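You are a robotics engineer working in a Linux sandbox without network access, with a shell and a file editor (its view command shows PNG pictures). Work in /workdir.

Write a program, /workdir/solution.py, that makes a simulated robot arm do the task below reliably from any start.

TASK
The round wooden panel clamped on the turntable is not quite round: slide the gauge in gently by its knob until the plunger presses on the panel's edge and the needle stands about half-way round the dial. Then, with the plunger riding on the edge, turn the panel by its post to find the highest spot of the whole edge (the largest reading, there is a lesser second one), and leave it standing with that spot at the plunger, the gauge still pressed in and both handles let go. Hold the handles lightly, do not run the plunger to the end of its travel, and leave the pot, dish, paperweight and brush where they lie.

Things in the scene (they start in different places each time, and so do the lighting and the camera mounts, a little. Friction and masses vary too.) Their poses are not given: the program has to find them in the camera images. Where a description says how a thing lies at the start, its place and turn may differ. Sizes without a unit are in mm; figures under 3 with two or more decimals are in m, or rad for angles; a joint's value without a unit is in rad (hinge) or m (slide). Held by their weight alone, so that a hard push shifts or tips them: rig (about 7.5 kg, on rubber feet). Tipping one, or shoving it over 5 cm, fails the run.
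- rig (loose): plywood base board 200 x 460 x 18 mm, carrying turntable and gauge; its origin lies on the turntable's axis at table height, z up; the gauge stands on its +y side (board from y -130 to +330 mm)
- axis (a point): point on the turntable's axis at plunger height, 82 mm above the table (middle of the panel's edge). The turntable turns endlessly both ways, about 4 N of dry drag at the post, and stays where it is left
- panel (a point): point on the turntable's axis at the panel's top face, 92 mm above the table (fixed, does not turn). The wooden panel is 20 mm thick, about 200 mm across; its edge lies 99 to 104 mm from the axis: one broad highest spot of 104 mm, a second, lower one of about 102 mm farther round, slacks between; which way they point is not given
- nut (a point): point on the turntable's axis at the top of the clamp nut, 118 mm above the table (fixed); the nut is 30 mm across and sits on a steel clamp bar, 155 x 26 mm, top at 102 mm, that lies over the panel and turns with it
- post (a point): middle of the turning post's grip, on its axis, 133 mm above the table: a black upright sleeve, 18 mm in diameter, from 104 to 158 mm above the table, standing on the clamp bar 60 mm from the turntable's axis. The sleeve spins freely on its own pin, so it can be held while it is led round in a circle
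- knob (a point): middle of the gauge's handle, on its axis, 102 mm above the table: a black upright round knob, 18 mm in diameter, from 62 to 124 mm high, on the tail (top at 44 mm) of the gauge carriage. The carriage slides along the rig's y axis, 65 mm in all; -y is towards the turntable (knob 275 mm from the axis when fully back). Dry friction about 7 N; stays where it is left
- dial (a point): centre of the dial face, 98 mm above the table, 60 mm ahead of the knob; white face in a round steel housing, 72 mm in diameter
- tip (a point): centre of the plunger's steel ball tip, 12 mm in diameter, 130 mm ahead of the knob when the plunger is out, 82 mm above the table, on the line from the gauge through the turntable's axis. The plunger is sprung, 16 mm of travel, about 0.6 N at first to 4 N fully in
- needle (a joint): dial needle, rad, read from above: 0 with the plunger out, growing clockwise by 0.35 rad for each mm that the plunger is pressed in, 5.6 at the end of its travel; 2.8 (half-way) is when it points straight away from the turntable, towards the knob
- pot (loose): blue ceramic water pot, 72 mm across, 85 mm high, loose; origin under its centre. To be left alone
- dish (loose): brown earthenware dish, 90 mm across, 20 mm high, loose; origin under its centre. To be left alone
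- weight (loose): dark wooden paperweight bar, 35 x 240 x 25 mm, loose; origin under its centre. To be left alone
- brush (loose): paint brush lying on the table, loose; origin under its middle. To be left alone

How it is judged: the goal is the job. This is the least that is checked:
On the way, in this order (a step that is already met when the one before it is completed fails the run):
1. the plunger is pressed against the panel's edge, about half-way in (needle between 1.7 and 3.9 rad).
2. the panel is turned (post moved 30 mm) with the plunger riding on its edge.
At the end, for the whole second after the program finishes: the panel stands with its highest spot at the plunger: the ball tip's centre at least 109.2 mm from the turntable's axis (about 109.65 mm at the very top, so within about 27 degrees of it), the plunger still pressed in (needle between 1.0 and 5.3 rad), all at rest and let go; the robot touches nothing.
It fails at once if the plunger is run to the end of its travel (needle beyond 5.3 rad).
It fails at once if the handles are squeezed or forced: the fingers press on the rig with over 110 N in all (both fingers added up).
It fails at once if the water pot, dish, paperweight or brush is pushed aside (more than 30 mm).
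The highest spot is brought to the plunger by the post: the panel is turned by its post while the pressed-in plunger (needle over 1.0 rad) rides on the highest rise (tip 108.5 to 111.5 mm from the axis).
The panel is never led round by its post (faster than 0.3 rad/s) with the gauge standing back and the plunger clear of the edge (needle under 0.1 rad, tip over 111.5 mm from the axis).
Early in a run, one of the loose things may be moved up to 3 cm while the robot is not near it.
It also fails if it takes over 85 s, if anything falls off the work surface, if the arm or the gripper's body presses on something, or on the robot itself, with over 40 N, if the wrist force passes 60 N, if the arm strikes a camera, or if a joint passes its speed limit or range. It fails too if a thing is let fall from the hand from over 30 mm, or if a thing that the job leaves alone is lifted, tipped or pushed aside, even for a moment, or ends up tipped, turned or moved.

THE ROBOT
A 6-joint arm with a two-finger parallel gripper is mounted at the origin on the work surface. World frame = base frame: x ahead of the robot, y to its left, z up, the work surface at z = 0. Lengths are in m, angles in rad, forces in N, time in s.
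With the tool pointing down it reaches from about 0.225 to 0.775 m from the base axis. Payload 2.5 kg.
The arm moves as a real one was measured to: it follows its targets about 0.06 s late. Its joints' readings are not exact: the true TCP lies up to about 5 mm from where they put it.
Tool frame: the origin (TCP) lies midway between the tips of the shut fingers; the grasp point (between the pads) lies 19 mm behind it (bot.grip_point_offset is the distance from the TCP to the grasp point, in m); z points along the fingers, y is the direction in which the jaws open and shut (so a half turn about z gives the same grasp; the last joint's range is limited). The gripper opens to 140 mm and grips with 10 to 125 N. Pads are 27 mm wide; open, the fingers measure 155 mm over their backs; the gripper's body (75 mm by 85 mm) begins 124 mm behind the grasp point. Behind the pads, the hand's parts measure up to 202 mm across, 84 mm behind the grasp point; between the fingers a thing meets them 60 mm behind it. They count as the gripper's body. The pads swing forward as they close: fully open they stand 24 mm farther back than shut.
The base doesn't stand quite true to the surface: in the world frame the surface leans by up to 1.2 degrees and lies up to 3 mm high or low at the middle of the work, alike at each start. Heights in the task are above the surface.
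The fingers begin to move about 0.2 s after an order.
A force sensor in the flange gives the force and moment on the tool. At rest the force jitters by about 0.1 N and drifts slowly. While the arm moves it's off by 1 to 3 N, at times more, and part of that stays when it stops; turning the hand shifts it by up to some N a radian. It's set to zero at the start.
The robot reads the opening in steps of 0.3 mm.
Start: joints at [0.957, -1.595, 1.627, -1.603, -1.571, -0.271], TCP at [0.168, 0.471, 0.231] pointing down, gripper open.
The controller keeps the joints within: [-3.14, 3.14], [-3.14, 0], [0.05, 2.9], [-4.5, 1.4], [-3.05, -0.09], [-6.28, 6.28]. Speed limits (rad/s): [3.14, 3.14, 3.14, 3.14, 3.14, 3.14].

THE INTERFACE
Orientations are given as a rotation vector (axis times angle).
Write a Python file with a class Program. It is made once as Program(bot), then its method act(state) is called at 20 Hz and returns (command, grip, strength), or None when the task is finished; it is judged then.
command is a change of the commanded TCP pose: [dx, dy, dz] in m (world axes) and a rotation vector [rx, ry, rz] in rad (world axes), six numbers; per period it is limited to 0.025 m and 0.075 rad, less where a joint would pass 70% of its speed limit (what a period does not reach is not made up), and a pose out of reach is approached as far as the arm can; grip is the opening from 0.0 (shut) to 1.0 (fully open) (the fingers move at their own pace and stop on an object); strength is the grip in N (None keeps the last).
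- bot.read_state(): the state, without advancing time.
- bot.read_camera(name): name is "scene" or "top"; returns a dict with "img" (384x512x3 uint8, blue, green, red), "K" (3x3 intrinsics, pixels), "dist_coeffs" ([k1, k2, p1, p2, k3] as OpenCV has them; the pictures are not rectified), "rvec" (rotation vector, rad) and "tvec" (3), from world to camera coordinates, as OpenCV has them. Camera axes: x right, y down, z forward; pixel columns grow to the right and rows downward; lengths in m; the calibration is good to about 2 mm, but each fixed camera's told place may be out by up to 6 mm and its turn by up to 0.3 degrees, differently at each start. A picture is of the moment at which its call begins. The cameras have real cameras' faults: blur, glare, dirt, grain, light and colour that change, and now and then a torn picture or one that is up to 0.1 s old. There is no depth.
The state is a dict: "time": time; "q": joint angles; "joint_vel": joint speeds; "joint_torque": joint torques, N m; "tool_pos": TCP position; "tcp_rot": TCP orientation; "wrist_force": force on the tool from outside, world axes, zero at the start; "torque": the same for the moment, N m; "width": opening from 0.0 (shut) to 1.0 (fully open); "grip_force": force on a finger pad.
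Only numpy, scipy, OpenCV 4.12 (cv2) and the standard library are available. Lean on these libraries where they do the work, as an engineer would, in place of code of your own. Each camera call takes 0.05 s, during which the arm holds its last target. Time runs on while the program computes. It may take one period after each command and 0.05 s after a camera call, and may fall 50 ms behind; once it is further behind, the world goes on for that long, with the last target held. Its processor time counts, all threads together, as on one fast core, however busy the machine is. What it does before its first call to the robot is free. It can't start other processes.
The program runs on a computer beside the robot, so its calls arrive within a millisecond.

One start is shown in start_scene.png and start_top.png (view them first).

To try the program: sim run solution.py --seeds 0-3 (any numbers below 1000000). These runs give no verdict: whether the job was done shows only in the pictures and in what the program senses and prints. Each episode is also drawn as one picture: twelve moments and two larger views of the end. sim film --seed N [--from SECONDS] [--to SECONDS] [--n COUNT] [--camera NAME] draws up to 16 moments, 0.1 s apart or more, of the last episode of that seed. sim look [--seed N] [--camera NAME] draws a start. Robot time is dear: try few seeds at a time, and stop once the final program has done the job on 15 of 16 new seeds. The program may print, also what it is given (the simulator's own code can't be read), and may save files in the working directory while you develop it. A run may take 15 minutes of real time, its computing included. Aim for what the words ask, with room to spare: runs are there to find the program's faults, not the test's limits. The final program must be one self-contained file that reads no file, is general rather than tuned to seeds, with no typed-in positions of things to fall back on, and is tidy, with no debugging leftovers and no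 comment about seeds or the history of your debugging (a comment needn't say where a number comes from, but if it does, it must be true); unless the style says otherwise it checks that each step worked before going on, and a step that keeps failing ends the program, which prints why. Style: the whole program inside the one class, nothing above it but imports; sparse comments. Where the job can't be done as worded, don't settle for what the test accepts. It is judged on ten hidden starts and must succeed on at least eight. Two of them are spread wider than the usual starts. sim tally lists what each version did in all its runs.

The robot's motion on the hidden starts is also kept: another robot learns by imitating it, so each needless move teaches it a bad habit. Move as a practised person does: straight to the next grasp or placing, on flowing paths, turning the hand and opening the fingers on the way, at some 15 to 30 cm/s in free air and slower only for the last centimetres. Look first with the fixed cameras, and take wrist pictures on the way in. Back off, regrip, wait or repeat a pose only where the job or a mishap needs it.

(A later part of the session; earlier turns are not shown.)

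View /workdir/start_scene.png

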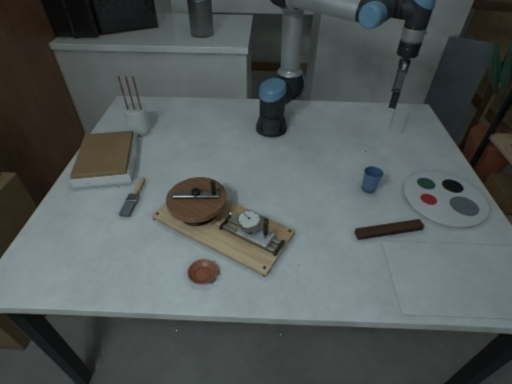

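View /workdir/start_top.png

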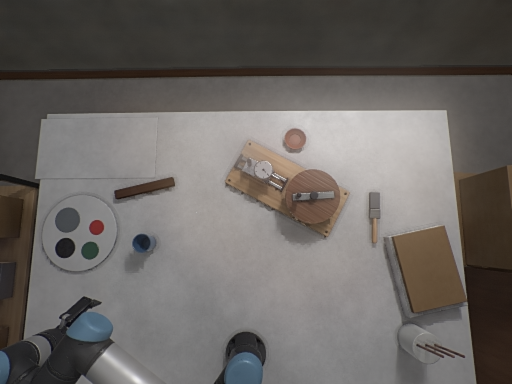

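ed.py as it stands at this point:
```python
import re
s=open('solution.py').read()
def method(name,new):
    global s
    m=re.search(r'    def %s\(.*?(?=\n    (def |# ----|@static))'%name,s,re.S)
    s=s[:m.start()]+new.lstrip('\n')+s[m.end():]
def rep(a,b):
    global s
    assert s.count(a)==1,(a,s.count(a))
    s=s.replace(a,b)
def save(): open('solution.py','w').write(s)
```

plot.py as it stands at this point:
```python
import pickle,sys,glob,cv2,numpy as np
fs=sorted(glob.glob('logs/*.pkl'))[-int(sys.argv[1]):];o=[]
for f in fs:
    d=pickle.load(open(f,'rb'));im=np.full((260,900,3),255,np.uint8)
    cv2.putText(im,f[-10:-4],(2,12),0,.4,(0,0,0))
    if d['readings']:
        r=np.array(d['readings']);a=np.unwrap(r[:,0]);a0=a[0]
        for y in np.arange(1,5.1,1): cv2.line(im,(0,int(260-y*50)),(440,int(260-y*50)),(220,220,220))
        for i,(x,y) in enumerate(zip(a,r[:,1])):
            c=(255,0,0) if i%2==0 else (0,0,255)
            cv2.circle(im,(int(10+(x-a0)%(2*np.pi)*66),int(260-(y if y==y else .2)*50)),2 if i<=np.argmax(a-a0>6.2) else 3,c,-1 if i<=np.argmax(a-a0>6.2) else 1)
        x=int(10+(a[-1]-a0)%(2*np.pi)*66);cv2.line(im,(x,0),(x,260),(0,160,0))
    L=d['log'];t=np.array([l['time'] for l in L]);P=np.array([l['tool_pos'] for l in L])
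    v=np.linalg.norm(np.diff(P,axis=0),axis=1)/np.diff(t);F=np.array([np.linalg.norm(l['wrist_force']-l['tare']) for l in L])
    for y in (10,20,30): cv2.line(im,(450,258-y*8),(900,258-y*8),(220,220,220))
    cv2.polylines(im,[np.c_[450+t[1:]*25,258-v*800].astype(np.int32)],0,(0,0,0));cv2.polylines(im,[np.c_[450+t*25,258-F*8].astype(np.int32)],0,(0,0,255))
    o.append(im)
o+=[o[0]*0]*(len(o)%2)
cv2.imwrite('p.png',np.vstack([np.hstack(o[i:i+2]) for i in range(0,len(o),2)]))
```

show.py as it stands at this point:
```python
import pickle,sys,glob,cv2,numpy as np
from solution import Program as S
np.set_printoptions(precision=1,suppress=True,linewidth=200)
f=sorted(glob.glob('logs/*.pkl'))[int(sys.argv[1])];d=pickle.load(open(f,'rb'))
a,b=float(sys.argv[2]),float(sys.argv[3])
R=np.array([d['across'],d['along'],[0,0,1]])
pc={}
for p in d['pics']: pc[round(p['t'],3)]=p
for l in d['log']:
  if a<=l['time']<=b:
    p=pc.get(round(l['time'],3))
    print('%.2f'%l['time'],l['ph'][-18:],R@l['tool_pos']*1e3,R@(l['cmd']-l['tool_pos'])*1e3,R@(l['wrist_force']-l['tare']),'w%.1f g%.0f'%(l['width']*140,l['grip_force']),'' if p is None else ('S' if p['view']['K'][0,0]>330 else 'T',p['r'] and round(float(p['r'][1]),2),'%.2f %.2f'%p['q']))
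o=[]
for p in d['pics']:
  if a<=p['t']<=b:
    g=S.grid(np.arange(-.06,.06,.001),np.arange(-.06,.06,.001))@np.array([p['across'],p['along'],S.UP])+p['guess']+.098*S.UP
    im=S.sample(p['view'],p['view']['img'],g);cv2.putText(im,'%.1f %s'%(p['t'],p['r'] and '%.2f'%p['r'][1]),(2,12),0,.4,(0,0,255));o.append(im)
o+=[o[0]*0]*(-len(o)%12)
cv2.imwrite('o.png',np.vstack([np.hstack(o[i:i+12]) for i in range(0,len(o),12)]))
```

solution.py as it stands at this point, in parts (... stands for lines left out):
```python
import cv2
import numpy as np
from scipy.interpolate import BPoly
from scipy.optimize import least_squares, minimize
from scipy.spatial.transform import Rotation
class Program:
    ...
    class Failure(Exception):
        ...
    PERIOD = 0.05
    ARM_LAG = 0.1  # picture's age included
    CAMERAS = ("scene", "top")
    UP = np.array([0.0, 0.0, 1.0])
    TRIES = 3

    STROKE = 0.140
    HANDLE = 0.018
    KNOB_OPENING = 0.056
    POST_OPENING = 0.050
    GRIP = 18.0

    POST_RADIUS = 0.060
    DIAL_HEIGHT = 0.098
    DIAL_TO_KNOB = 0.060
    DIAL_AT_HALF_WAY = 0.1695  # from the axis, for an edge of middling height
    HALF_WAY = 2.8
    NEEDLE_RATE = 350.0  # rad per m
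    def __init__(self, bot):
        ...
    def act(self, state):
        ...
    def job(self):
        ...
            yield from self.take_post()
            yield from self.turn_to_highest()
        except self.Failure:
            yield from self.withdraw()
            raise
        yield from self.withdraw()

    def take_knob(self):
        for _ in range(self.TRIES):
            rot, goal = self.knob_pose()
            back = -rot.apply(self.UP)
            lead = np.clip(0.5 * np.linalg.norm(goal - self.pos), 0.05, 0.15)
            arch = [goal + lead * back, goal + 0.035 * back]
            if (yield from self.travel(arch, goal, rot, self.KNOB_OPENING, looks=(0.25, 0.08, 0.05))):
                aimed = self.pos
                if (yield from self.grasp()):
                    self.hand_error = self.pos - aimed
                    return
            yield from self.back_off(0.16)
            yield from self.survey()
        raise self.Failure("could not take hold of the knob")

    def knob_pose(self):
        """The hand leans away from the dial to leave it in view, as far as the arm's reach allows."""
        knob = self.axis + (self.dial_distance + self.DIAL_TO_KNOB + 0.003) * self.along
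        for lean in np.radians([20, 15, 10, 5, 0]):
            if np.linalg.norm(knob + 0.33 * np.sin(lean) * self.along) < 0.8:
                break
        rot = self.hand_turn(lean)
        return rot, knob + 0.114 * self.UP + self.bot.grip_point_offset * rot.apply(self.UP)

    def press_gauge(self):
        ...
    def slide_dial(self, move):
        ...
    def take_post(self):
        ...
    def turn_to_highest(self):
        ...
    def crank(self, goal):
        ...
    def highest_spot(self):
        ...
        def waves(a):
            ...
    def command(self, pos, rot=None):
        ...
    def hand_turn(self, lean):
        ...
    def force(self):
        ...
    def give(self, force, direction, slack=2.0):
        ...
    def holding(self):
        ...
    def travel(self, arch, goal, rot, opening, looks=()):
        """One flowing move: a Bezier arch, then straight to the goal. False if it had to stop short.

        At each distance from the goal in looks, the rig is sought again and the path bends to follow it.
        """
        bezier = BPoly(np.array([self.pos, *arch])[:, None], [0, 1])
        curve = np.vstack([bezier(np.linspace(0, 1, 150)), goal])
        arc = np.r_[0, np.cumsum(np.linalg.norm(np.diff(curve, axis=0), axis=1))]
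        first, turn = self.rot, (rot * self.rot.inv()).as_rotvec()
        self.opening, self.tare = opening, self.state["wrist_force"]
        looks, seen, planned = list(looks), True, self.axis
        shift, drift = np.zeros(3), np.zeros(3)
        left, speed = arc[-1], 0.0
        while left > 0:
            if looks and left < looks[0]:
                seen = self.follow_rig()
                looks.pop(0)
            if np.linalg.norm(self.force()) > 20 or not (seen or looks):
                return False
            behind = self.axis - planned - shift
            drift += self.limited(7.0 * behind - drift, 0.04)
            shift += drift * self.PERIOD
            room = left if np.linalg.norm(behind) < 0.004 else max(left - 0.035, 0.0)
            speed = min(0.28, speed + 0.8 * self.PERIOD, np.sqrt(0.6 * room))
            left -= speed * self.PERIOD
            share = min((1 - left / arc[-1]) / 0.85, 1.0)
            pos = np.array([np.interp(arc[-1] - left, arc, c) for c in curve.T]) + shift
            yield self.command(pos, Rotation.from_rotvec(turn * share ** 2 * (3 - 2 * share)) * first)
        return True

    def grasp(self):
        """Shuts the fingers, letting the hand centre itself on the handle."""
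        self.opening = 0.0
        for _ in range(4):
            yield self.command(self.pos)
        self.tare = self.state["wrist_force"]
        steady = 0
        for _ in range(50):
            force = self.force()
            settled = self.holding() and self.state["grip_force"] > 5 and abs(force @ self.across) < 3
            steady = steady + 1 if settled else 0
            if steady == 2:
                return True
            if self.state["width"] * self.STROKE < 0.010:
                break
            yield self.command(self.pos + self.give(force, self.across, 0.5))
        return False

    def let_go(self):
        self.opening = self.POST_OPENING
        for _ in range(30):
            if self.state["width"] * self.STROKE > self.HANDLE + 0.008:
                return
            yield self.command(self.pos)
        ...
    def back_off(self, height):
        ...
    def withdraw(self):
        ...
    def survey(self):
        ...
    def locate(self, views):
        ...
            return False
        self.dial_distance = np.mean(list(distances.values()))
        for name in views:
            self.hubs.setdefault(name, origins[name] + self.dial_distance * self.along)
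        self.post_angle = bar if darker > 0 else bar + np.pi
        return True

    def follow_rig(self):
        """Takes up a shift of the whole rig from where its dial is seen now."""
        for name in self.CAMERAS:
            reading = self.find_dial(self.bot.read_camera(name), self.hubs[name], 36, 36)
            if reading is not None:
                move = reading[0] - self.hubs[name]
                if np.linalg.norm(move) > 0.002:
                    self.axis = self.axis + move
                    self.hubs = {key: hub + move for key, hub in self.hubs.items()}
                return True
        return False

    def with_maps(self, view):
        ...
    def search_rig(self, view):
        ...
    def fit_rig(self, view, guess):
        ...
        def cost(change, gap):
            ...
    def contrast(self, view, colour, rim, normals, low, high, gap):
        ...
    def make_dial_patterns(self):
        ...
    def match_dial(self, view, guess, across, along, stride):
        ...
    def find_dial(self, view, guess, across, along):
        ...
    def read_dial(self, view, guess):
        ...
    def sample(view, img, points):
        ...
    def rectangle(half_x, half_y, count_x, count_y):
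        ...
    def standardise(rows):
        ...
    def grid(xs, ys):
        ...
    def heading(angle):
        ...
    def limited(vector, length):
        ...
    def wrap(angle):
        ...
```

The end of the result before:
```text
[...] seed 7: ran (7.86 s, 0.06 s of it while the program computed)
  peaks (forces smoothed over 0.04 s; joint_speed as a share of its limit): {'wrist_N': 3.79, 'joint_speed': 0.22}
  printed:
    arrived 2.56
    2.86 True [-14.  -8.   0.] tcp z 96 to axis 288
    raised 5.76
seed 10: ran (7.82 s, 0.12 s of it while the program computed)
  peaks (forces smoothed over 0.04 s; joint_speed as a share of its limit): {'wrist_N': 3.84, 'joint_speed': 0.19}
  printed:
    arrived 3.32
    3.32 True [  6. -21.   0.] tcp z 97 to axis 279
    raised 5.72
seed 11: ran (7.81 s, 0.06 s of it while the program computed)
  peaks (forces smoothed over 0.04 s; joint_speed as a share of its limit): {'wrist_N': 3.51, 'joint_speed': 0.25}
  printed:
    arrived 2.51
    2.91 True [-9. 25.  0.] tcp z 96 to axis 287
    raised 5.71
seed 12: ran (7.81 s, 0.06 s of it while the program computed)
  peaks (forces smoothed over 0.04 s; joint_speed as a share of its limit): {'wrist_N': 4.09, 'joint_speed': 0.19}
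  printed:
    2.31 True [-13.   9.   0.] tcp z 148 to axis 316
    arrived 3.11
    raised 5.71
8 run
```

```bash
cd /workdir; cat solution.py > watch.py; cat >> watch.py <<'E'

_P=Program
class Program(_P):
    def job(s):
        yield from s.survey()
        a=s.axis;g=s.pos+np.array([.8,-.6,0])*DIST
        yield from s.travel([(g+s.pos)/2],g,s.rot,s.opening)
        t0=s.state['time']
        while s.state['time']<7:
            r=s.follow_rig()
            if np.linalg.norm(a-s.axis)>.004:
                print('stop %.2f moved %.2f'%(t0,s.state['time']),((s.axis-a)*1e3).round());return
            yield s.command(s.pos)
        print('never')
DIST=.015
E
sim run watch.py --seeds 0,5 | grep -v -e drawn -e peaks -e printed;  sed -i 's/^DIST=.*/DIST=.12/' watch.py; sim run watch.py --seeds 0,4-6,13-28 | grep -v -e drawn -e peaks -e printed | paste - - | cut -c1-130
```

```text
seed 0: ran (8.37 s, 0.07 s of it while the program computed)
    never
seed 5: ran (8.38 s, 0.08 s of it while the program computed)
    never
2 run
seed 0: ran (4.38 s, 0.08 s of it while the program computed)	    stop 1.13 moved 3.03 [  3. -16.   0.]
seed 4: ran (3.98 s, 0.08 s of it while the program computed)	    stop 1.13 moved 2.63 [18. -9.  0.]
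seed 5: ran (5.05 s, 0.05 s of it while the program computed)	    stop 1.10 moved 3.70 [-27.  12.   0.]
seed 6: ran (4.18 s, 0.07 s of it while the program computed)	    stop 1.12 moved 2.83 [24. -3.  0.]
seed 13: ran (2.47 s, 0.07 s of it while the program computed)	    stop 1.12 moved 1.12 [ -7. -27.   0.]
seed 14: ran (3.58 s, 0.07 s of it while the program computed)	    stop 1.12 moved 2.23 [21. -5.  0.]
seed 15: ran (5.07 s, 0.07 s of it while the program computed)	    stop 1.12 moved 3.72 [20. 16.  0.]
seed 16: ran (2.49 s, 0.09 s of it while the program computed)	    stop 1.14 moved 1.14 [ -7. -17.   0.]
seed 17: ran (4.56 s, 0.06 s of it while the program computed)	    stop 1.11 moved 3.21 [  1. -17.   0.]
seed 18: ran (2.98 s, 0.07 s of it while the program computed)	    stop 1.12 moved 1.62 [ 3. 29.  0.]
seed 19: ran (4.68 s, 0.07 s of it while the program computed)	    stop 1.12 moved 3.33 [19. 11.  0.]
seed 20: ran (3.3 s, 0.1 s of it while the program computed)	    stop 1.15 moved 1.95 [ -1. -24.   0.]
seed 21: ran (3.78 s, 0.07 s of it while the program computed)	    stop 1.12 moved 2.42 [ 17. -29.   0.]
seed 22: ran (2.47 s, 0.07 s of it while the program computed)	    stop 1.12 moved 1.12 [ 19. -29.   0.]
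seed 23: ran (2.48 s, 0.08 s of it while the program computed)	    stop 1.13 moved 1.13 [ 11. -21.   0.]
seed 24: ran (2.99 s, 0.09 s of it while the program computed)	    stop 1.14 moved 1.64 [-11. -28.   0.]
seed 25: ran (4.88 s, 0.07 s of it while the program computed)	    stop 1.12 moved 3.52 [ 16. -12.   0.]
seed 26: ran (4.98 s, 0.08 s of it while the program computed)	    stop 1.13 moved 3.63 [20. 12.  0.]
seed 27: ran (2.47 s, 0.07 s of it while the program computed)	    stop 1.12 moved 1.12 [ 12. -25.   0.]
seed 28: ran (4.67 s, 0.07 s of it while the program computed)	    stop 1.12 moved 3.32 [-18.  14.   0.]
20 run
```

```bash
cd /workdir; cat > e2.py <<'E'
from ed import *
method('take_knob','''
    def take_knob(self):
        for attempt in range(self.TRIES):
            rot, goal = self.knob_pose()
            back = -rot.apply(self.UP)
            lead = np.clip(0.5 * np.linalg.norm(goal - self.pos), 0.05, 0.15)
            arch = [goal + lead * back, goal + 0.035 * back]
            if (yield from self.travel(arch, goal, rot, self.KNOB_OPENING, watch=attempt == 0)):
                if self.follow_rig(0.005):
                    continue
                aimed = self.pos
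                if (yield from self.grasp()):
                    self.hand_error = self.pos - aimed
                    return
            yield from self.back_off(0.16)
            yield from self.survey()
        raise self.Failure("could not take hold of the knob")
''')
rep("self.along) < 0.8:","self.along) < 0.84:")
rep("KNOB_OPENING = 0.056","KNOB_OPENING = 0.086  # clears the knob even if the rig is moved by 3 cm")
rep("    TRIES = 3\n","    TRIES = 3\n    LOOKS = (1.4, 2.2, 3.0, 3.75)  # s into the first reach, while the rig may still be moved\n")
method('travel','''
    def travel(self, arch, goal, rot, opening, watch=False):
        """One flowing move: a Bezier arch, then straight to the goal. False if it met something.

        With watch, the path bends to follow the rig, and is paced to stay above it while it may be moved.
        """
        bezier = BPoly(np.array([self.pos, *arch])[:, None], [0, 1])
        curve = np.vstack([bezier(np.linspace(0, 1, 150)), goal])
        arc = np.r_[0, np.cumsum(np.linalg.norm(np.diff(curve, axis=0), axis=1))]
        first, turn = self.rot, (rot * self.rot.inv()).as_rotvec()
        self.opening, self.tare = opening, self.state["wrist_force"]
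        looks = [self.bot.read_state()["time"] + t for t in self.LOOKS if watch]
        pace = min((arc[-1] - 0.05) / (self.LOOKS[-1] - 0.2), self.CRUISE)
        planned, shift, drift = self.axis, np.zeros(3), np.zeros(3)
        left, speed = arc[-1], 0.0
        while left > 0:
            if looks and self.state["time"] >= looks[0]:
                looks = [] if self.follow_rig(0.003) else looks[1:]
            if np.linalg.norm(self.force()) > 20:
                return False
            drift += self.limited(7.0 * (self.axis - planned - shift) - drift, 0.04)
            shift += drift * self.PERIOD
            speed = min(pace if looks else self.CRUISE, speed + 0.7 * self.PERIOD, np.sqrt(0.6 * left))
            left -= speed * self.PERIOD
            share = min((1 - left / arc[-1]) / 0.85, 1.0)
            pos = np.array([np.interp(arc[-1] - left, arc, c) for c in curve.T]) + shift
            yield self.command(pos, Rotation.from_rotvec(turn * share ** 2 * (3 - 2 * share)) * first)
        return True
''')
rep("    TRIES = 3\n","    TRIES = 3\n    CRUISE = 0.26\n")
method('grasp','''
    def grasp(self):
        """Shuts the fingers, softly at the last, letting the hand centre itself on the handle."""
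        steady = 0
        for tick in range(60):
            self.opening = max(self.opening - (0.012 if self.opening > 0.044 else 0.004), 0.0)
            if tick < 5:
                self.tare = self.state["wrist_force"]
            force = self.force()
            settled = self.holding() and self.state["grip_force"] > 10 and abs(force @ self.across) < 4
            steady = steady + 1 if settled else 0
            if steady == 2:
                self.opening = 0.0
                return True
            if self.state["width"] * self.STROKE < 0.010:
                break
            yield self.command(self.pos + self.give(force, self.across, 1.0))
        return False
''')
method('follow_rig','''
    def follow_rig(self, least):
        """Takes up a shift of the whole rig from where its dial is seen now. True if there was one."""
        for name in self.CAMERAS:
            reading = self.find_dial(self.bot.read_camera(name), self.hubs[name], 36, 36)
            if reading is not None:
                move = reading[0] - self.hubs[name]
                if np.linalg.norm(move) < least:
                    return False
                self.axis = self.axis + move
                self.hubs = {key: hub + move for key, hub in self.hubs.items()}
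                return True
        return False
''')
rep("self.follow_rig(0.003)","self.follow_rig()");rep("self.follow_rig(0.005)","self.follow_rig()");rep("follow_rig(self, least)","follow_rig(self)");rep("< least:","< 0.005:")
save()
E
python3 e2.py; cat > summ.py <<'E'
import pickle,sys,glob,numpy as np
np.set_printoptions(precision=1,suppress=True,linewidth=200)
for f in sorted(glob.glob('logs/*.pkl'))[-int(sys.argv[1]):]:
    d=pickle.load(open(f,'rb'));L=d['log'];R=np.array([d['across'],d['along'],[0,0,1]])
    C=[l for l in L if 'crank' in l['ph']]
    out=[f[-10:-4],'yaw %4.0f'%np.degrees(np.arctan2(*d['across'][1::-1]))]
    if C:
        F=np.array([l['wrist_force'] for l in C])@R.T;T=np.array([l['torque'] for l in C])@R.T
        r=np.linalg.lstsq(np.c_[F[:,1],-F[:,0],np.ones(len(F))],T[:,2],rcond=None)[0]
        out+=['off',r[:2]*1e3,'dc',R@(C[-1]['centre']-C[0]['centre'])*1e3]
        r=np.array(d['readings'])[:,1];out+=['n0 %.2f'%np.nanmedian(r[:3]),'min/max %.2f %.2f'%(np.nanmin(r),np.nanmax(r)),'miss S%d T%d /%d'%(np.isnan(r[::2]).sum(),np.isnan(r[1::2]).sum(),len(r)//2)]
    P=[p for p in d['pics'] if 'press' in p['ph']];out+=['press miss %d/%d'%(sum(p['r'] is None for p in P),len(P))]
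    out+=['looks',[(round(p['t'],1),int(p['r'] is not None)) for p in d['pics'] if 'take_knob' in p['ph']]]
    for ph in('take_knob/grasp','take_post/grasp','crank'):
        out+=['%.0f'%max([np.linalg.norm(l['wrist_force']-l['tare']) for l in L if ph in l['ph']]+[0])]
    out+=['g%.0f'%max(l['grip_force'] for l in L),'elbow %.2f'%min(l['q'][2] for l in L)]
    print(*out)
E
cat solution.py tail.txt > dev.py; sim run dev.py --seeds 0,4,5,6 | grep -v drawn; python3 summ.py 7; python3 plot.py 4; python3 show.py -2 3 5.6
```

View /workdir/p.png

```text
seed 0: ran (17.87 s, 0.07 s of it while the program computed)
  peaks (forces smoothed over 0.04 s; joint_speed as a share of its limit): {'wrist_N': 15.06, 'joint_speed': 0.23}
  printed:
    Highest spot at the plunger: needle 3.62 rad, top of the turn 3.58 rad
    logs/r1799221974085861785.pkl hand_error [-1.3 -0.3  0. ] dial 170.0
seed 4: ran (18.37 s, 0.07 s of it while the program computed)
  peaks (forces smoothed over 0.04 s; joint_speed as a share of its limit): {'wrist_N': 23.34, 'joint_speed': 0.22}
  printed:
    Highest spot at the plunger: needle 3.31 rad, top of the turn 3.29 rad
    logs/r1799221974096819372.pkl hand_error [ 3.3 -0.8  0. ] dial 172.1
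seed 5: ran (11.67 s, 0.12 s of it while the program computed)
  peaks (forces smoothed over 0.04 s; joint_speed as a share of its limit): {'wrist_N': 53.22, 'joint_speed': 0.16}
  printed:
    Stopped: could not take hold of the knob
    logs/r1799221974085005375.pkl hand_error [0. 0. 0.] dial 170.1
seed 6: ran (17.66 s, 0.11 s of it while the program computed)
  peaks (forces smoothed over 0.04 s; joint_speed as a share of its limit): {'wrist_N': 19.12, 'joint_speed': 0.21}
  printed:
    Highest spot at the plunger: needle 3.38 rad, top of the turn 3.36 rad
    logs/r1799221974084990216.pkl hand_error [1.4 0.1 0. ] dial 171.9
4 run
601365 yaw   -3 off [-0.5 -3.3] dc [0.2 0.2 0.3] n0 2.81 min/max 2.35 3.98 miss S1 T1 /35 press miss 0/0 looks [] 36 7 14 g23 elbow 1.41
796956 yaw  -30 off [-1.2 -4.8] dc [-1.5  0.3 -1.1] n0 2.61 min/max 1.62 3.24 miss S0 T0 /34 press miss 0/0 looks [] 3 10 16 g21 elbow 0.85
506140 yaw  -11 off [-1.   0.5] dc [-0.8  0.4  0.4] n0 2.83 min/max 2.35 3.99 miss S1 T0 /32 press miss 0/0 looks [] 12 7 16 g24 elbow 1.38
990216 yaw    3 off [0.6 0.9] dc [-0.5  0.4 -0.2] n0 2.68 min/max 1.75 3.38 miss S0 T1 /28 press miss 0/0 looks [] 16 18 15 g21 elbow 1.13
005375 yaw   19 press miss 0/0 looks [] 52 0 0 g26 elbow 1.53
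861785 yaw   14 off [-0.4 -2.3] dc [-1.4  0.8  0.5] n0 2.71 min/max 1.96 3.62 miss S1 T8 /31 press miss 0/0 looks [] 14 8 17 g20 elbow 1.43
819372 yaw  -13 off [-1.   0.2] dc [0.1 0.5 0.9] n0 2.62 min/max 1.63 3.31 miss S0 T5 /34 press miss 0/0 looks [] 17 2 16 g20 elbow 0.89
3.02 take_knob/travel [502.5 171.2 203.1] [ 8.1 -9.9 -4. ] [-4.  -0.8 -1.1] w86.0 g0 
3.08 take_knob/travel [506.3 166.5 201.3] [ 8.  -9.9 -4.2] [-3.3  1.5 -1.7] w86.0 g0 
3.12 take_knob/travel [510.1 161.8 199.4] [ 7.8 -9.9 -4.4] [-4.   0.2 -3.1] w86.0 g0 
3.17 take_knob/travel [513.9 157.2 197.4] [  8.6 -13.2  -5.4] [-4.5  0.6 -2.7] w86.0 g0 ('S', 0.04, '0.88 0.15')
3.27 take_knob/travel [518.6 150.8 194.4] [  9.2 -17.9  -6.3] [-5.6  3.4 -0.2] w86.0 g0 
3.33 take_knob/travel [522.4 144.5 192.3] [ 11.3 -23.6  -9.4] [-4.   1.  -1.8] w86.0 g0 
3.38 take_knob/travel [527.4 134.4 188.6] [ 12.5 -25.  -12.2] [-5.5  0.8 -2.2] w86.0 g0 
3.42 take_knob/travel [533.2 122.8 183.6] [ 12.1 -23.2 -14.2] [-5.5  0.3 -0.9] w86.0 g0 
3.48 take_knob/travel [539.3 111.3 177.3] [ 10.5 -20.1 -15.3] [-3.9 -0.  -2.8] w86.0 g0 
3.52 take_knob/travel [544.7 101.2 170.3] [  8.5 -17.  -16. ] [-2.7 -0.3 -3.4] w86.0 g0 
3.58 take_knob/travel [549.2  92.5 162.9] [  6.3 -14.  -16.5] [-3.6 -0.8 -2.7] w86.0 g0 
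3.62 take_knob/travel [552.7  85.2 155.2] [  4.2 -11.3 -16.6] [-4.6 -1.1 -4. ] w86.0 g0 
3.67 take_knob/travel [555.1  79.2 147.3] [  2.2  -8.8 -16.3] [-5.  -0.1 -2.5] w86.0 g0 
3.73 take_knob/travel [556.6  74.5 139.6] [  0.8  -6.7 -15.5] [-5.1 -0.3 -2.7] w86.0 g0 
3.77 take_knob/travel [557.2  70.8 132. ] [  0.1  -5.4 -14.2] [-4.  -1.4 -1.9] w86.0 g0 
3.83 take_knob/travel [557.3  68.  124.9] [  0.   -4.6 -12.6] [-3.2 -0.4 -2.6] w86.0 g0 
3.88 take_knob/travel [557.3  65.6 118.6] [  0.1  -4.  -11. ] [-3.5  0.5 -2.7] w86.0 g0 
3.92 take_knob/travel [557.3  63.6 113. ] [ 0.1 -3.5 -9.4] [-5.1  1.1 -3.2] w86.0 g0 
3.98 take_knob/travel [557.2  61.8 108.1] [ 0.1 -2.9 -7.7] [-4.4 -0.  -3.1] w86.0 g0 
4.03 take_knob/travel [557.2  60.3 104.1] [ 0.1 -2.2 -6.1] [-4.1  1.5 -2.7] w86.0 g0 
4.08 take_knob/travel [557.2  59.1 100.8] [ 0.1 -1.6 -4.3] [-4.1 -0.  -2.3] w86.0 g0 
4.12 take_knob/travel [557.2  58.1  98.3] [ 0.1 -0.7 -1.9] [-4.2 -1.2 -3. ] w86.0 g0 
4.17 take_knob/grasp [557.2  57.6  96.7] [ 0.1 -0.2 -0.4] [0. 0. 0.] w86.0 g0 ('S', 0.04, '0.87 0.09')
4.28 take_knob/grasp [557.3  57.4  96.2] [0.1 0.  0.1] [0. 0. 0.] w86.0 g0 
4.33 take_knob/grasp [557.3  57.4  96.3] [0.  0.  0.1] [0. 0. 0.] w86.0 g0 
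4.38 take_knob/grasp [557.3  57.4  96.3] [0. 0. 0.] [0. 0. 0.] w86.0 g0 
4.42 take_knob/grasp [557.3  57.4  96.3] [-0.  0. -0.] [0. 0. 0.] w86.0 g0 
4.47 take_knob/grasp [557.3  57.4  96.3] [-0. -0. -0.] [ 0.2  0.2 -0.4] w76.2 g0 
4.53 take_knob/grasp [557.3  57.4  96.3] [-0. -0. -0.] [ 0.1  0.1 -0.1] w64.4 g0 
4.58 take_knob/grasp [557.3  57.4  96.3] [-0. -0. -0.] [-0.  -0.1 -0.2] w52.3 g0 
4.62 take_knob/grasp [557.3  57.4  96.3] [-0. -0. -0.] [-0.2 -0.2 -0.1] w40.3 g0 
4.67 take_knob/grasp [557.3  57.4  96.3] [ 0. -0. -0.] [-0.   0.1 -0.3] w34.2 g0 
4.72 take_knob/grasp [557.3  57.4  96.3] [-0. -0. -0.] [ 0.2 -0.1 -0.1] w30.1 g0 
4.78 take_knob/grasp [557.3  57.4  96.3] [-0. -0. -0.] [-0.2 -0.3  0. ] w26.3 g0 
4.83 take_knob/grasp [557.3  57.4  96.3] [-0. -0. -0.] [-0.2 -0.  -0.1] w22.2 g0 
4.88 take_knob/grasp [556.7  57.4  96.2] [ 0.2 -0.   0.1] [-11.8   1.1   8.1] w18.4 g5 
4.92 take_knob/grasp [556.3  57.5  96.3] [ 0.1 -0.1 -0. ] [-11.6   1.6   8.2] w16.7 g19 
4.97 take_knob/grasp [556.2  57.5  96.4] [-0.  -0.1 -0. ] [-8.2  1.1  5.3] w16.7 g19 
5.03 take_knob/grasp [556.1  57.5  96.4] [-0.  -0.1 -0.1] [-5.   1.   3.4] w16.7 g19 
5.08 take_knob/grasp [556.   57.5  96.4] [-0.  -0.1 -0.1] [-2.6  0.5  2.3] w16.7 g18 
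5.12 press_gauge [555.9  57.5  96.4] [ 0.  -2.6 -0.1] [-2.1  0.9  1.8] w16.7 g18 ('S', 0.05, '0.88 0.15')
5.22 press_gauge [555.9  57.3  96.4] [ 0.  -7.3  0. ] [-2.   7.1  4.9] w16.7 g19 ('S', 0.06, '0.88 0.12')
5.33 press_gauge [556.   55.1  96.4] [ -0.  -10.    0.1] [-2.7 10.4  3.2] w16.7 g19 ('S', 0.07, '0.89 0.15')
5.42 press_gauge [555.9  50.2  96.5] [-0.  -9.5  0.1] [-2.8  9.3  3.9] w16.7 g19 ('S', -0.21, '0.88 0.11')
5.53 press_gauge [555.9  45.4  96.5] [ 0.  -8.7  0.2] [-2.4  8.6  4.1] w16.7 g19 ('S', -0.02, '0.97 0.31')
```

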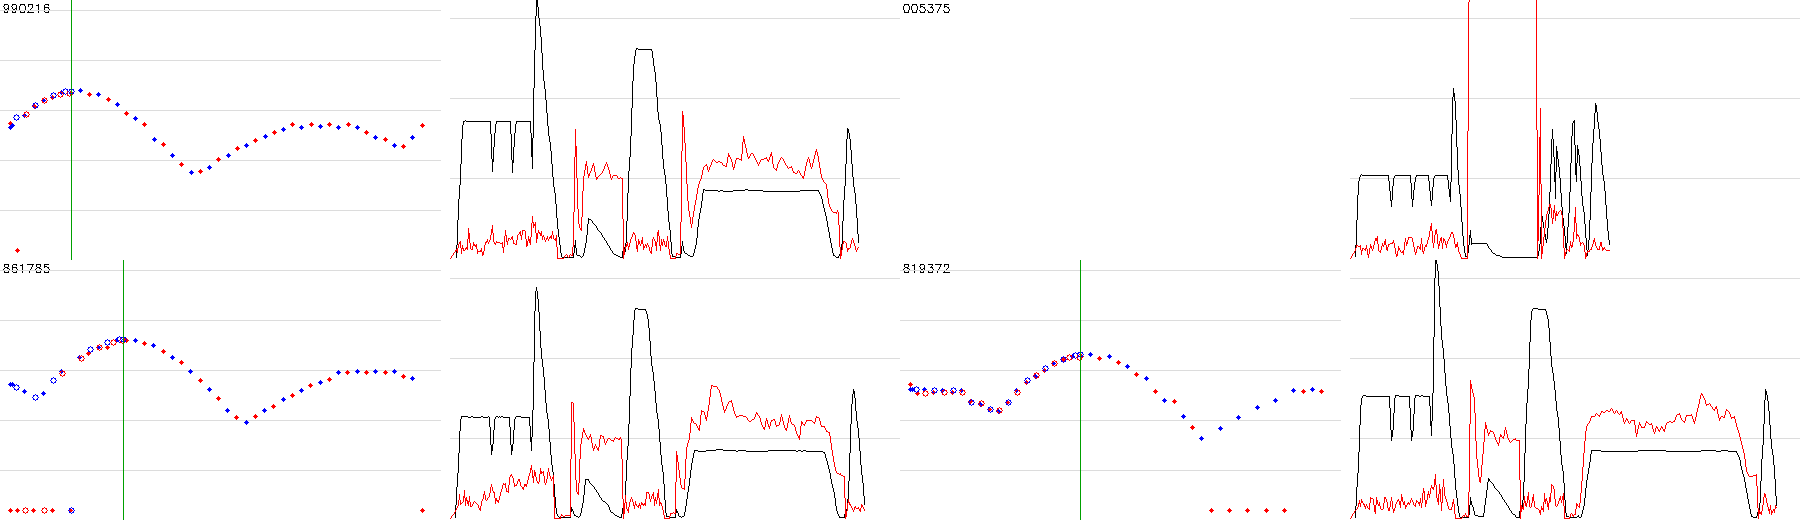

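```bash
cd /workdir; python3 show.py -3 0 12 | awk 'NR>55 && (NR<125 || NR>150)' | cut -c1-140; python3 - <<'E'
import pickle,glob,numpy as np
d=pickle.load(open(sorted(glob.glob('logs/*.pkl'))[-3],'rb'))
for p in d['pics']: print(round(p['t'],2),p['view']['K'][0,0],p['guess'],p['r'],p['q'])
E
```

View /workdir/o.png

```text
3.01 take_knob/travel [483.5 181.7 199.8] [ 5.8 -8.2 -4.3] [-1.  -0.8 -0.9] w86.0 g0 
3.06 take_knob/travel [486.2 177.8 197.8] [ 5.7 -8.2 -4.5] [-0.9 -0.1 -1. ] w86.0 g0 
3.11 take_knob/travel [488.9 174.  195.7] [ 5.6 -8.2 -4.7] [-2.   0.7 -0.1] w86.0 g0 
3.16 take_knob/travel [491.6 170.1 193.6] [ 5.4 -8.1 -5. ] [-1.7 -1.5  0.4] w86.0 g0 ('S', -0.09, '0.94 0.19')
3.26 take_knob/travel [494.7 165.3 190.5] [ 4.7 -7.  -4.6] [-3.3  2.4  1.1] w86.0 g0 
3.31 take_knob/travel [496.8 162.4 188.8] [ 5.  -7.8 -5.6] [-2.   0.9  1.3] w86.0 g0 
3.36 take_knob/travel [499.1 158.8 186.4] [ 4.9 -7.9 -6. ] [-0.6  1.1 -0.4] w86.0 g0 
3.41 take_knob/travel [501.5 155.1 183.6] [ 4.7 -7.7 -6.2] [-2.7  1.5 -1.4] w86.0 g0 
3.46 take_knob/travel [503.7 151.4 180.7] [ 4.5 -7.6 -6.5] [-3.1  0.8 -1.5] w86.0 g0 
3.51 take_knob/travel [505.9 147.8 177.7] [ 4.2 -7.4 -6.9] [-1.5  1.5 -1.3] w86.0 g0 
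3.56 take_knob/travel [507.9 144.3 174.6] [ 4.  -7.2 -7.2] [-1.1 -0.1 -0.6] w86.0 g0 
3.61 take_knob/travel [509.9 140.9 171.3] [ 3.6 -7.  -7.6] [-1.9  1.5 -0.4] w86.0 g0 
3.66 take_knob/travel [511.7 137.5 167.8] [ 3.3 -6.8 -7.9] [-1.3  1.2 -1.9] w86.0 g0 
3.71 take_knob/travel [513.3 134.3 164.1] [ 3.  -6.5 -8.3] [-0.3  0.7 -0.9] w86.0 g0 
3.76 take_knob/travel [514.8 131.2 160.3] [ 2.6 -6.2 -8.6] [-2.2 -0.1 -1. ] w86.0 g0 
3.81 take_knob/travel [516.1 128.2 156.3] [ 2.2 -5.8 -9. ] [-1.1  0.8 -1.5] w86.0 g0 
3.86 take_knob/travel [517.3 125.4 152.1] [ 1.8 -5.5 -9.3] [-0.8  0.1 -1. ] w86.0 g0 
3.91 take_knob/travel [518.2 122.7 147.8] [  1.4  -7.8 -11.2] [-0.8  0.3 -1.9] w86.0 g0 ('S', 1.74, '0.88 0.21')
4.01 take_knob/travel [519.1 119.2 141.8] [  0.8 -11.2 -12.6] [-0.6  2.1  1.5] w86.0 g0 
4.06 take_knob/travel [520.  115.3 137.4] [ -0.1 -15.8 -15. ] [-1.   2.3  2. ] w86.0 g0 
4.11 take_knob/travel [520.1 108.8 130.4] [ -0.3 -16.3 -14.1] [-2.2  2.2 -0.8] w86.0 g0 
4.16 take_knob/travel [519.9 100.9 123.4] [ -0.1 -13.5 -12.4] [-2.   0.5 -2.2] w86.0 g0 
4.21 take_knob/travel [519.8  93.7 117.1] [  0.  -10.  -10.6] [-0.2 -1.1 -0.6] w86.0 g0 
4.26 take_knob/travel [519.7  88.2 111.7] [ 0.1 -7.2 -9. ] [ 0.2  1.3 -0.5] w86.0 g0 
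4.31 take_knob/travel [519.7  84.2 107. ] [ 0.1 -5.1 -7.3] [-2.   0.1 -0.2] w86.0 g0 
4.36 take_knob/travel [519.7  81.3 103.2] [ 0.1 -3.6 -5.6] [-0.6  0.6 -0.1] w86.0 g0 
4.41 take_knob/travel [519.7  79.2 100.1] [ 0.1 -2.4 -3.7] [-0.2  0.3 -0.1] w86.0 g0 
4.46 take_knob/grasp [519.7  77.8  97.8] [ 0.1 -0.9 -1.5] [0. 0. 0.] w86.0 g0 ('S', 1.76, '0.91 0.32')
4.56 take_knob/grasp [519.7  76.8  96.2] [0.1 0.1 0.1] [0. 0. 0.] w86.0 g0 
4.61 take_knob/grasp [519.7  76.8  96.2] [0.1 0.1 0.1] [0. 0. 0.] w86.0 g0 
4.66 take_knob/grasp [519.8  76.8  96.3] [0. 0. 0.] [0. 0. 0.] w86.0 g0 
4.71 take_knob/grasp [519.8  76.9  96.3] [0. 0. 0.] [0. 0. 0.] w86.0 g0 
4.76 take_knob/grasp [519.2  76.9  96.2] [-0.4 -0.   0.1] [-24.9   6.   18.9] w76.7 g13 
4.81 take_knob/grasp [517.5  77.1  96.1] [ 0.3 -0.2  0.2] [-28.2   6.2  25.1] w73.2 g17 
4.86 take_knob/grasp [516.7  77.2  96.3] [ 0.1 -0.3  0. ] [-27.8   7.1  26.7] w71.5 g17 
4.91 take_knob/grasp [515.8  77.2  96.5] [-0.  -0.4 -0.2] [-27.9   7.7  27.1] w69.9 g18 
4.96 take_knob/grasp [515.   77.3  96.7] [-0.1 -0.4 -0.4] [-27.7   8.2  29.4] w68.2 g19 
5.01 take_knob/grasp [514.1  77.3  96.9] [-0.3 -0.4 -0.5] [-27.1   8.   31.7] w66.6 g19 
5.06 take_knob/grasp [513.2  77.2  97. ] [-0.4 -0.4 -0.7] [-26.1   8.6  33.2] w64.9 g20 
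5.11 take_knob/grasp [512.4  77.2  97.2] [-0.5 -0.3 -0.9] [-25.7   8.4  34.5] w63.3 g21 
5.16 take_knob/grasp [511.5  77.1  97.3] [-0.6 -0.3 -1. ] [-25.5   7.4  36.8] w61.6 g21 
5.21 take_knob/grasp [510.6  77.1  97.5] [-0.7 -0.2 -1.2] [-26.3   7.6  38.7] w60.0 g22 
5.26 take_knob/grasp [509.8  77.1  97.7] [-0.9 -0.2 -1.3] [-25.4   7.4  39.6] w58.4 g23 
5.31 take_knob/grasp [508.9  77.   97.8] [-0.9 -0.2 -1.5] [-25.2   6.8  40.1] w56.7 g23 
5.36 take_knob/grasp [508.   77.   97.9] [-1.  -0.2 -1.6] [-25.3   7.7  41.8] w55.1 g24 
5.41 take_knob/grasp [507.1  77.   98.1] [-1.1 -0.1 -1.7] [-25.    7.7  43.1] w53.4 g25 
5.46 take_knob/grasp [506.3  76.9  98.2] [-1.2 -0.1 -1.9] [-25.4   7.4  43.7] w51.8 g25 
5.51 take_knob/grasp [505.4  76.9  98.3] [-1.3 -0.1 -2. ] [-25.2   6.4  45.2] w50.1 g26 
5.56 take_knob/grasp [504.7  76.9  98.5] [-1.5 -0.1 -2.1] [-20.6   6.4  43.4] w49.0 g25 
5.61 take_knob/grasp [504.2  76.9  98.6] [-1.6 -0.1 -2.3] [-17.5   6.4  40.7] w48.5 g24 
5.66 take_knob/grasp [503.8  77.   98.7] [-1.7 -0.1 -2.4] [-14.4   6.3  39.3] w47.9 g24 
5.71 take_knob/grasp [503.5  77.   98.8] [-1.8 -0.1 -2.5] [-11.1   6.   39.1] w47.4 g23 
5.76 take_knob/grasp [503.2  77.   98.9] [-1.8 -0.2 -2.6] [-9.3  6.3 37.7] w47.1 g23 
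5.81 take_knob/grasp [503.  77.  99.] [-1.9 -0.1 -2.7] [-8.   6.1 37.3] w46.9 g22 
5.86 take_knob/grasp [502.8  77.   99. ] [-1.9 -0.2 -2.7] [-6.6  6.3 37.2] w46.6 g22 
5.91 take_knob/grasp [502.6  77.   99.1] [-2.  -0.2 -2.7] [-5.5  6.8 36.6] w46.6 g22 
5.96 take_knob/grasp [502.5  77.   99.1] [-2.  -0.2 -2.8] [-4.8  7.3 36.5] w46.3 g22 
6.01 take_knob/grasp [502.4  77.   99.1] [-2.  -0.2 -2.8] [-3.7  7.1 35.7] w46.3 g22 
6.06 take_knob/grasp [502.3  77.   99.2] [-2.  -0.2 -2.8] [-2.8  7.  35.3] w46.0 g22 
6.11 take_knob/grasp [502.3  77.   99.2] [-2.  -0.2 -2.8] [-2.7  6.6 35. ] w46.0 g22 
6.16 take_knob/grasp [502.2  77.   99.2] [-2.  -0.2 -2.9] [-2.9  7.  35.9] w45.8 g22 
6.21 take_knob/grasp [502.2  77.   99.2] [-2.1 -0.2 -2.9] [-2.5  6.9 35.2] w45.8 g22 
6.26 take_knob/grasp [502.1  77.   99.2] [-2.  -0.2 -2.9] [-2.   6.9 35.1] w45.8 g22 
6.31 take_knob/grasp [502.1  77.   99.2] [-2.1 -0.2 -2.9] [-1.7  7.  34.9] w45.8 g22 
6.36 take_knob/grasp [502.1  77.   99.2] [-2.1 -0.2 -2.9] [-1.9  7.2 35.2] w45.8 g21 
6.41 take_knob/grasp [502.1  77.   99.2] [-2.1 -0.2 -2.9] [-1.5  7.  34.8] w45.8 g21 
6.46 take_knob/grasp [502.1  77.   99.2] [-2.1 -0.2 -2.9] [-0.9  7.2 34.5] w45.8 g21 
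6.51 take_knob/grasp [502.1  77.   99.2] [-2.1 -0.2 -2.9] [-1.3  6.9 34.5] w45.8 g21 
6.56 take_knob/grasp [502.   77.   99.2] [-2.1 -0.2 -2.9] [-1.5  6.7 34.9] w45.8 g21 
8.07 take_knob/travel [499.6  86.5 120.4] [ 0.  11.1 11.8] [ 5.1 -0.7 -2.6] w60.0 g0 
8.12 take_knob/travel [499.7  91.5 126.7] [-0.1  3.8 -1.7] [ 3.8 -0.9 -1.7] w72.3 g0 
8.17 take_knob/travel [500.4  95.9 130.4] [ -0.8  -2.9 -11.7] [3.7 3.4 4.2] w84.1 g0 
8.22 take_knob/travel [500.6  95.6 126.7] [ -0.9  -4.7 -13.6] [ 4.   0.8 -2.4] w86.0 g0 
8.27 take_knob/travel [500.   93.5 120.1] [ -0.4  -4.4 -11.9] [ 4.6  1.4 -3.3] w86.0 g0 
8.32 take_knob/travel [499.6  91.3 114. ] [-0.  -3.7 -9.9] [ 5.   0.1 -2. ] w86.0 g0 
8.37 take_knob/travel [499.5  89.4 108.9] [ 0.1 -3.  -8.1] [ 5.2 -0.4 -2.7] w86.0 g0 
8.42 take_knob/travel [499.5  87.9 104.7] [ 0.1 -2.3 -6.4] [ 4.9  0.6 -3.2] w86.0 g0 
8.47 take_knob/travel [499.5  86.6 101.2] [ 0.1 -1.7 -4.6] [ 5.3  0.8 -2.3] w86.0 g0 
8.52 take_knob/travel [499.5  85.6  98.6] [ 0.1 -0.8 -2.3] [ 4.3  0.5 -2.5] w86.0 g0 
8.57 take_knob/travel [499.5  85.   97. ] [0.8 0.  1. ] [0. 0. 0.] w86.0 g0 ('S', 1.69, '0.82 0.40')
8.67 take_knob/travel [499.5  84.8  96.4] [2.1 0.7 4.7] [-0.9 -0.1  0.2] w86.0 g0 
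8.72 take_knob/travel [500.1  85.1  97.8] [3.6 1.2 8.1] [-0.6 -1.  -0. ] w86.0 g0 
8.77 take_knob/travel [501.3  85.5 100.8] [ 5.1  1.6 11.5] [-0.7 -0.3 -0.1] w86.0 g0 
8.82 take_knob/travel [503.2  86.1 105.4] [ 6.8  2.  14.9] [-2.   0.1  0.5] w86.0 g0 
8.87 take_knob/travel [505.9  87.  111.5] [ 8.2  1.9 16.6] [-0.7 -1.1 -0.4] w86.0 g0 
8.92 take_knob/travel [509.4  87.9 119.1] [ 9.3 -0.5 11.7] [-1.3  0.5  0.4] w86.0 g0 
8.97 take_knob/travel [513.8  88.4 126.5] [ 5.  -3.6 -2.6] [-1.1  0.6  3.5] w86.0 g0 
9.02 take_knob/travel [518.3  87.5 129.6] [  0.5  -4.9 -12. ] [-0.1  1.6  6.1] w86.0 g0 
9.07 take_knob/travel [519.6  85.3 125.5] [ -0.8  -4.7 -13.4] [-0.4 -0.4  2.3] w86.0 g0 
9.12 take_knob/travel [519.2  83.  118.9] [ -0.4  -4.1 -11.5] [-1.2  1.7  2. ] w86.0 g0 
9.17 take_knob/travel [518.8  80.9 113. ] [-0.  -3.5 -9.5] [-1.5  0.1  2.2] w86.0 g0 
9.22 take_knob/travel [518.7  79.1 108. ] [ 0.1 -2.8 -7.7] [-1.6  0.3  0.2] w86.0 g0 
9.27 take_knob/travel [518.7  77.6 104. ] [ 0.1 -2.2 -6. ] [-1.   0.1  1.6] w86.0 g0 
9.32 take_knob/travel [518.7  76.4 100.7] [ 0.1 -1.6 -4.3] [-1.3 -0.4  1.4] w86.0 g0 
9.37 take_knob/travel [518.7  75.5  98.2] [ 0.1 -0.7 -1.9] [-1.2 -0.   1. ] w86.0 g0 
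9.42 aw/back_off/travel [518.7  75.   96.7] [ 0.1 -0.1  1.4] [0. 0. 0.] w86.0 g0 ('S', 2.71, '0.89 0.17')
9.52 aw/back_off/travel [518.6  74.8  96.4] [0.2 0.1 5.2] [-0.6 -0.5 -0.2] w86.0 g0 
9.57 aw/back_off/travel [518.6  74.8  97.9] [0.2 0.  8.9] [-0.5 -0.5 -0.4] w86.0 g0 
9.62 aw/back_off/travel [518.5  74.8 101.1] [ 0.3  0.  12.7] [ 0.1 -0.8  0.7] w86.0 g0 
9.67 aw/back_off/travel [518.5  74.8 106.2] [ 0.3  0.  16.4] [-0.2 -1.  -0.3] w86.0 g0 
9.72 aw/back_off/travel [518.6  74.8 112.9] [ 0.3  0.  19.7] [ 1.2 -0.1 -1.1] w76.2 g0 
9.77 aw/back_off/travel [518.6  74.8 121.4] [ 0.2  0.  20.5] [-0.1 -2.3  0.7] w63.6 g0 
9.82 aw/back_off/travel [518.7  74.8 131.1] [ 0.1  0.  19.3] [-1.5 -0.1  0.3] w51.8 g0 
9.87 aw/back_off/travel [518.9  74.8 140.6] [-0.1 -0.  17.5] [-0.6  0.2  1.3] w50.1 g0 
9.92 aw/back_off/travel [518.9  74.8 149.3] [-0.1 -0.  15.7] [0.5 0.4 0.7] w49.9 g0 
9.97 aw/back_off/travel [518.9  74.8 157.2] [-0.1 -0.  14. ] [-1.  -0.   0.3] w49.9 g0 
10.02 aw/back_off/travel [519.   74.8 164.2] [-0.1 -0.  12.3] [-0.3 -0.9  1.7] w49.9 g0 
10.07 aw/back_off/travel [518.9  74.8 170.4] [-0.1 -0.  10.5] [-0.4 -0.6  1.8] w49.9 g0 
10.12 aw/back_off/travel [518.9  74.8 175.8] [-0.1 -0.   8.8] [0.7 0.  0.7] w49.9 g0 
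10.17 aw/back_off/travel [518.9  74.8 180.4] [-0.1 -0.   7. ] [-0.5  0.   1.3] w49.9 g0 
10.22 aw/back_off/travel [518.9  74.8 184.2] [-0.1 -0.   5.2] [ 0.4 -0.5  0.9] w49.9 g0 
10.27 aw/back_off/travel [518.9  74.8 187.2] [-0.1 -0.   2.8] [-0.7 -0.5 -0.2] w49.9 g0 
10.32 withdraw [518.9  74.8 189.1] [-0.1 -0.   0.9] [-0.  -0.5  0.8] w49.9 g0 
10.37  [518.9  74.8 190. ] [-0.1 -0.  -0. ] [-0.2 -0.6  0.7] w49.9 g0 
0.0 342.1653333333333 [0.47437302 0.21239787 0.        ] (array([0.47460998, 0.21150646, 0.        ]), np.float64(-0.0659380236881173)) (np.float32(0.976637), np.float32(0.28065407))
0.0 313.136 [0.47905174 0.21707697 0.        ] (array([0.47802058, 0.21527902, 0.        ]), np.float64(-0.0654388787214879)) (np.float32(0.9720735), np.float32(0.28839946))
1.56 342.1653333333333 [0.47460998 0.21150646 0.        ] (array([0.47433634, 0.21150016, 0.        ]), np.float64(-0.07298257832742738)) (np.float32(0.98121446), np.float32(0.28861237))
2.41 342.1653333333333 [0.47460998 0.21150646 0.        ] (array([0.47395712, 0.21161779, 0.        ]), np.float64(-0.07935181604164843)) (np.float32(0.96261793), np.float32(0.24150932))
3.16 342.1653333333333 [0.47460998 0.21150646 0.        ] (array([0.4740825 , 0.21181507, 0.        ]), np.float64(-0.08922918202444574)) (np.float32(0.94052243), np.float32(0.1947149))
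3.91 342.1653333333333 [0.48349449 0.18601008 0.        ] (array([0.48289915, 0.18709742, 0.        ]), np.float64(1.7396837261282152)) (np.float32(0.8809273), np.float32(0.21259546))
4.46 342.1653333333333 [0.48289915 0.18709742 0.        ] (array([0.48276701, 0.18624346, 0.        ]), np.float64(1.7645577148178764)) (np.float32(0.9060529), np.float32(0.32045698))
7.66 342.1653333333333 [0.45812284 0.19003236 0.        ] (array([0.46084667, 0.19005875, 0.        ]), np.float64(4.826925496696809)) (np.float32(0.8349843), np.float32(0.18883932))
7.66 313.136 [0.44910459 0.24030353 0.        ] None (np.float32(0.7537925), np.float32(0.053974867))
8.57 342.1653333333333 [0.4808012  0.18744784 0.        ] (array([0.48223782, 0.18690402, 0.        ]), np.float64(1.690324866122907)) (np.float32(0.8194659), np.float32(0.40054852))
9.42 342.1653333333333 [0.49402398 0.15288805 0.        ] (array([0.49329195, 0.1532207 , 0.        ]), np.float64(2.714250445464656)) (np.float32(0.8938443), np.float32(0.16724896))
```

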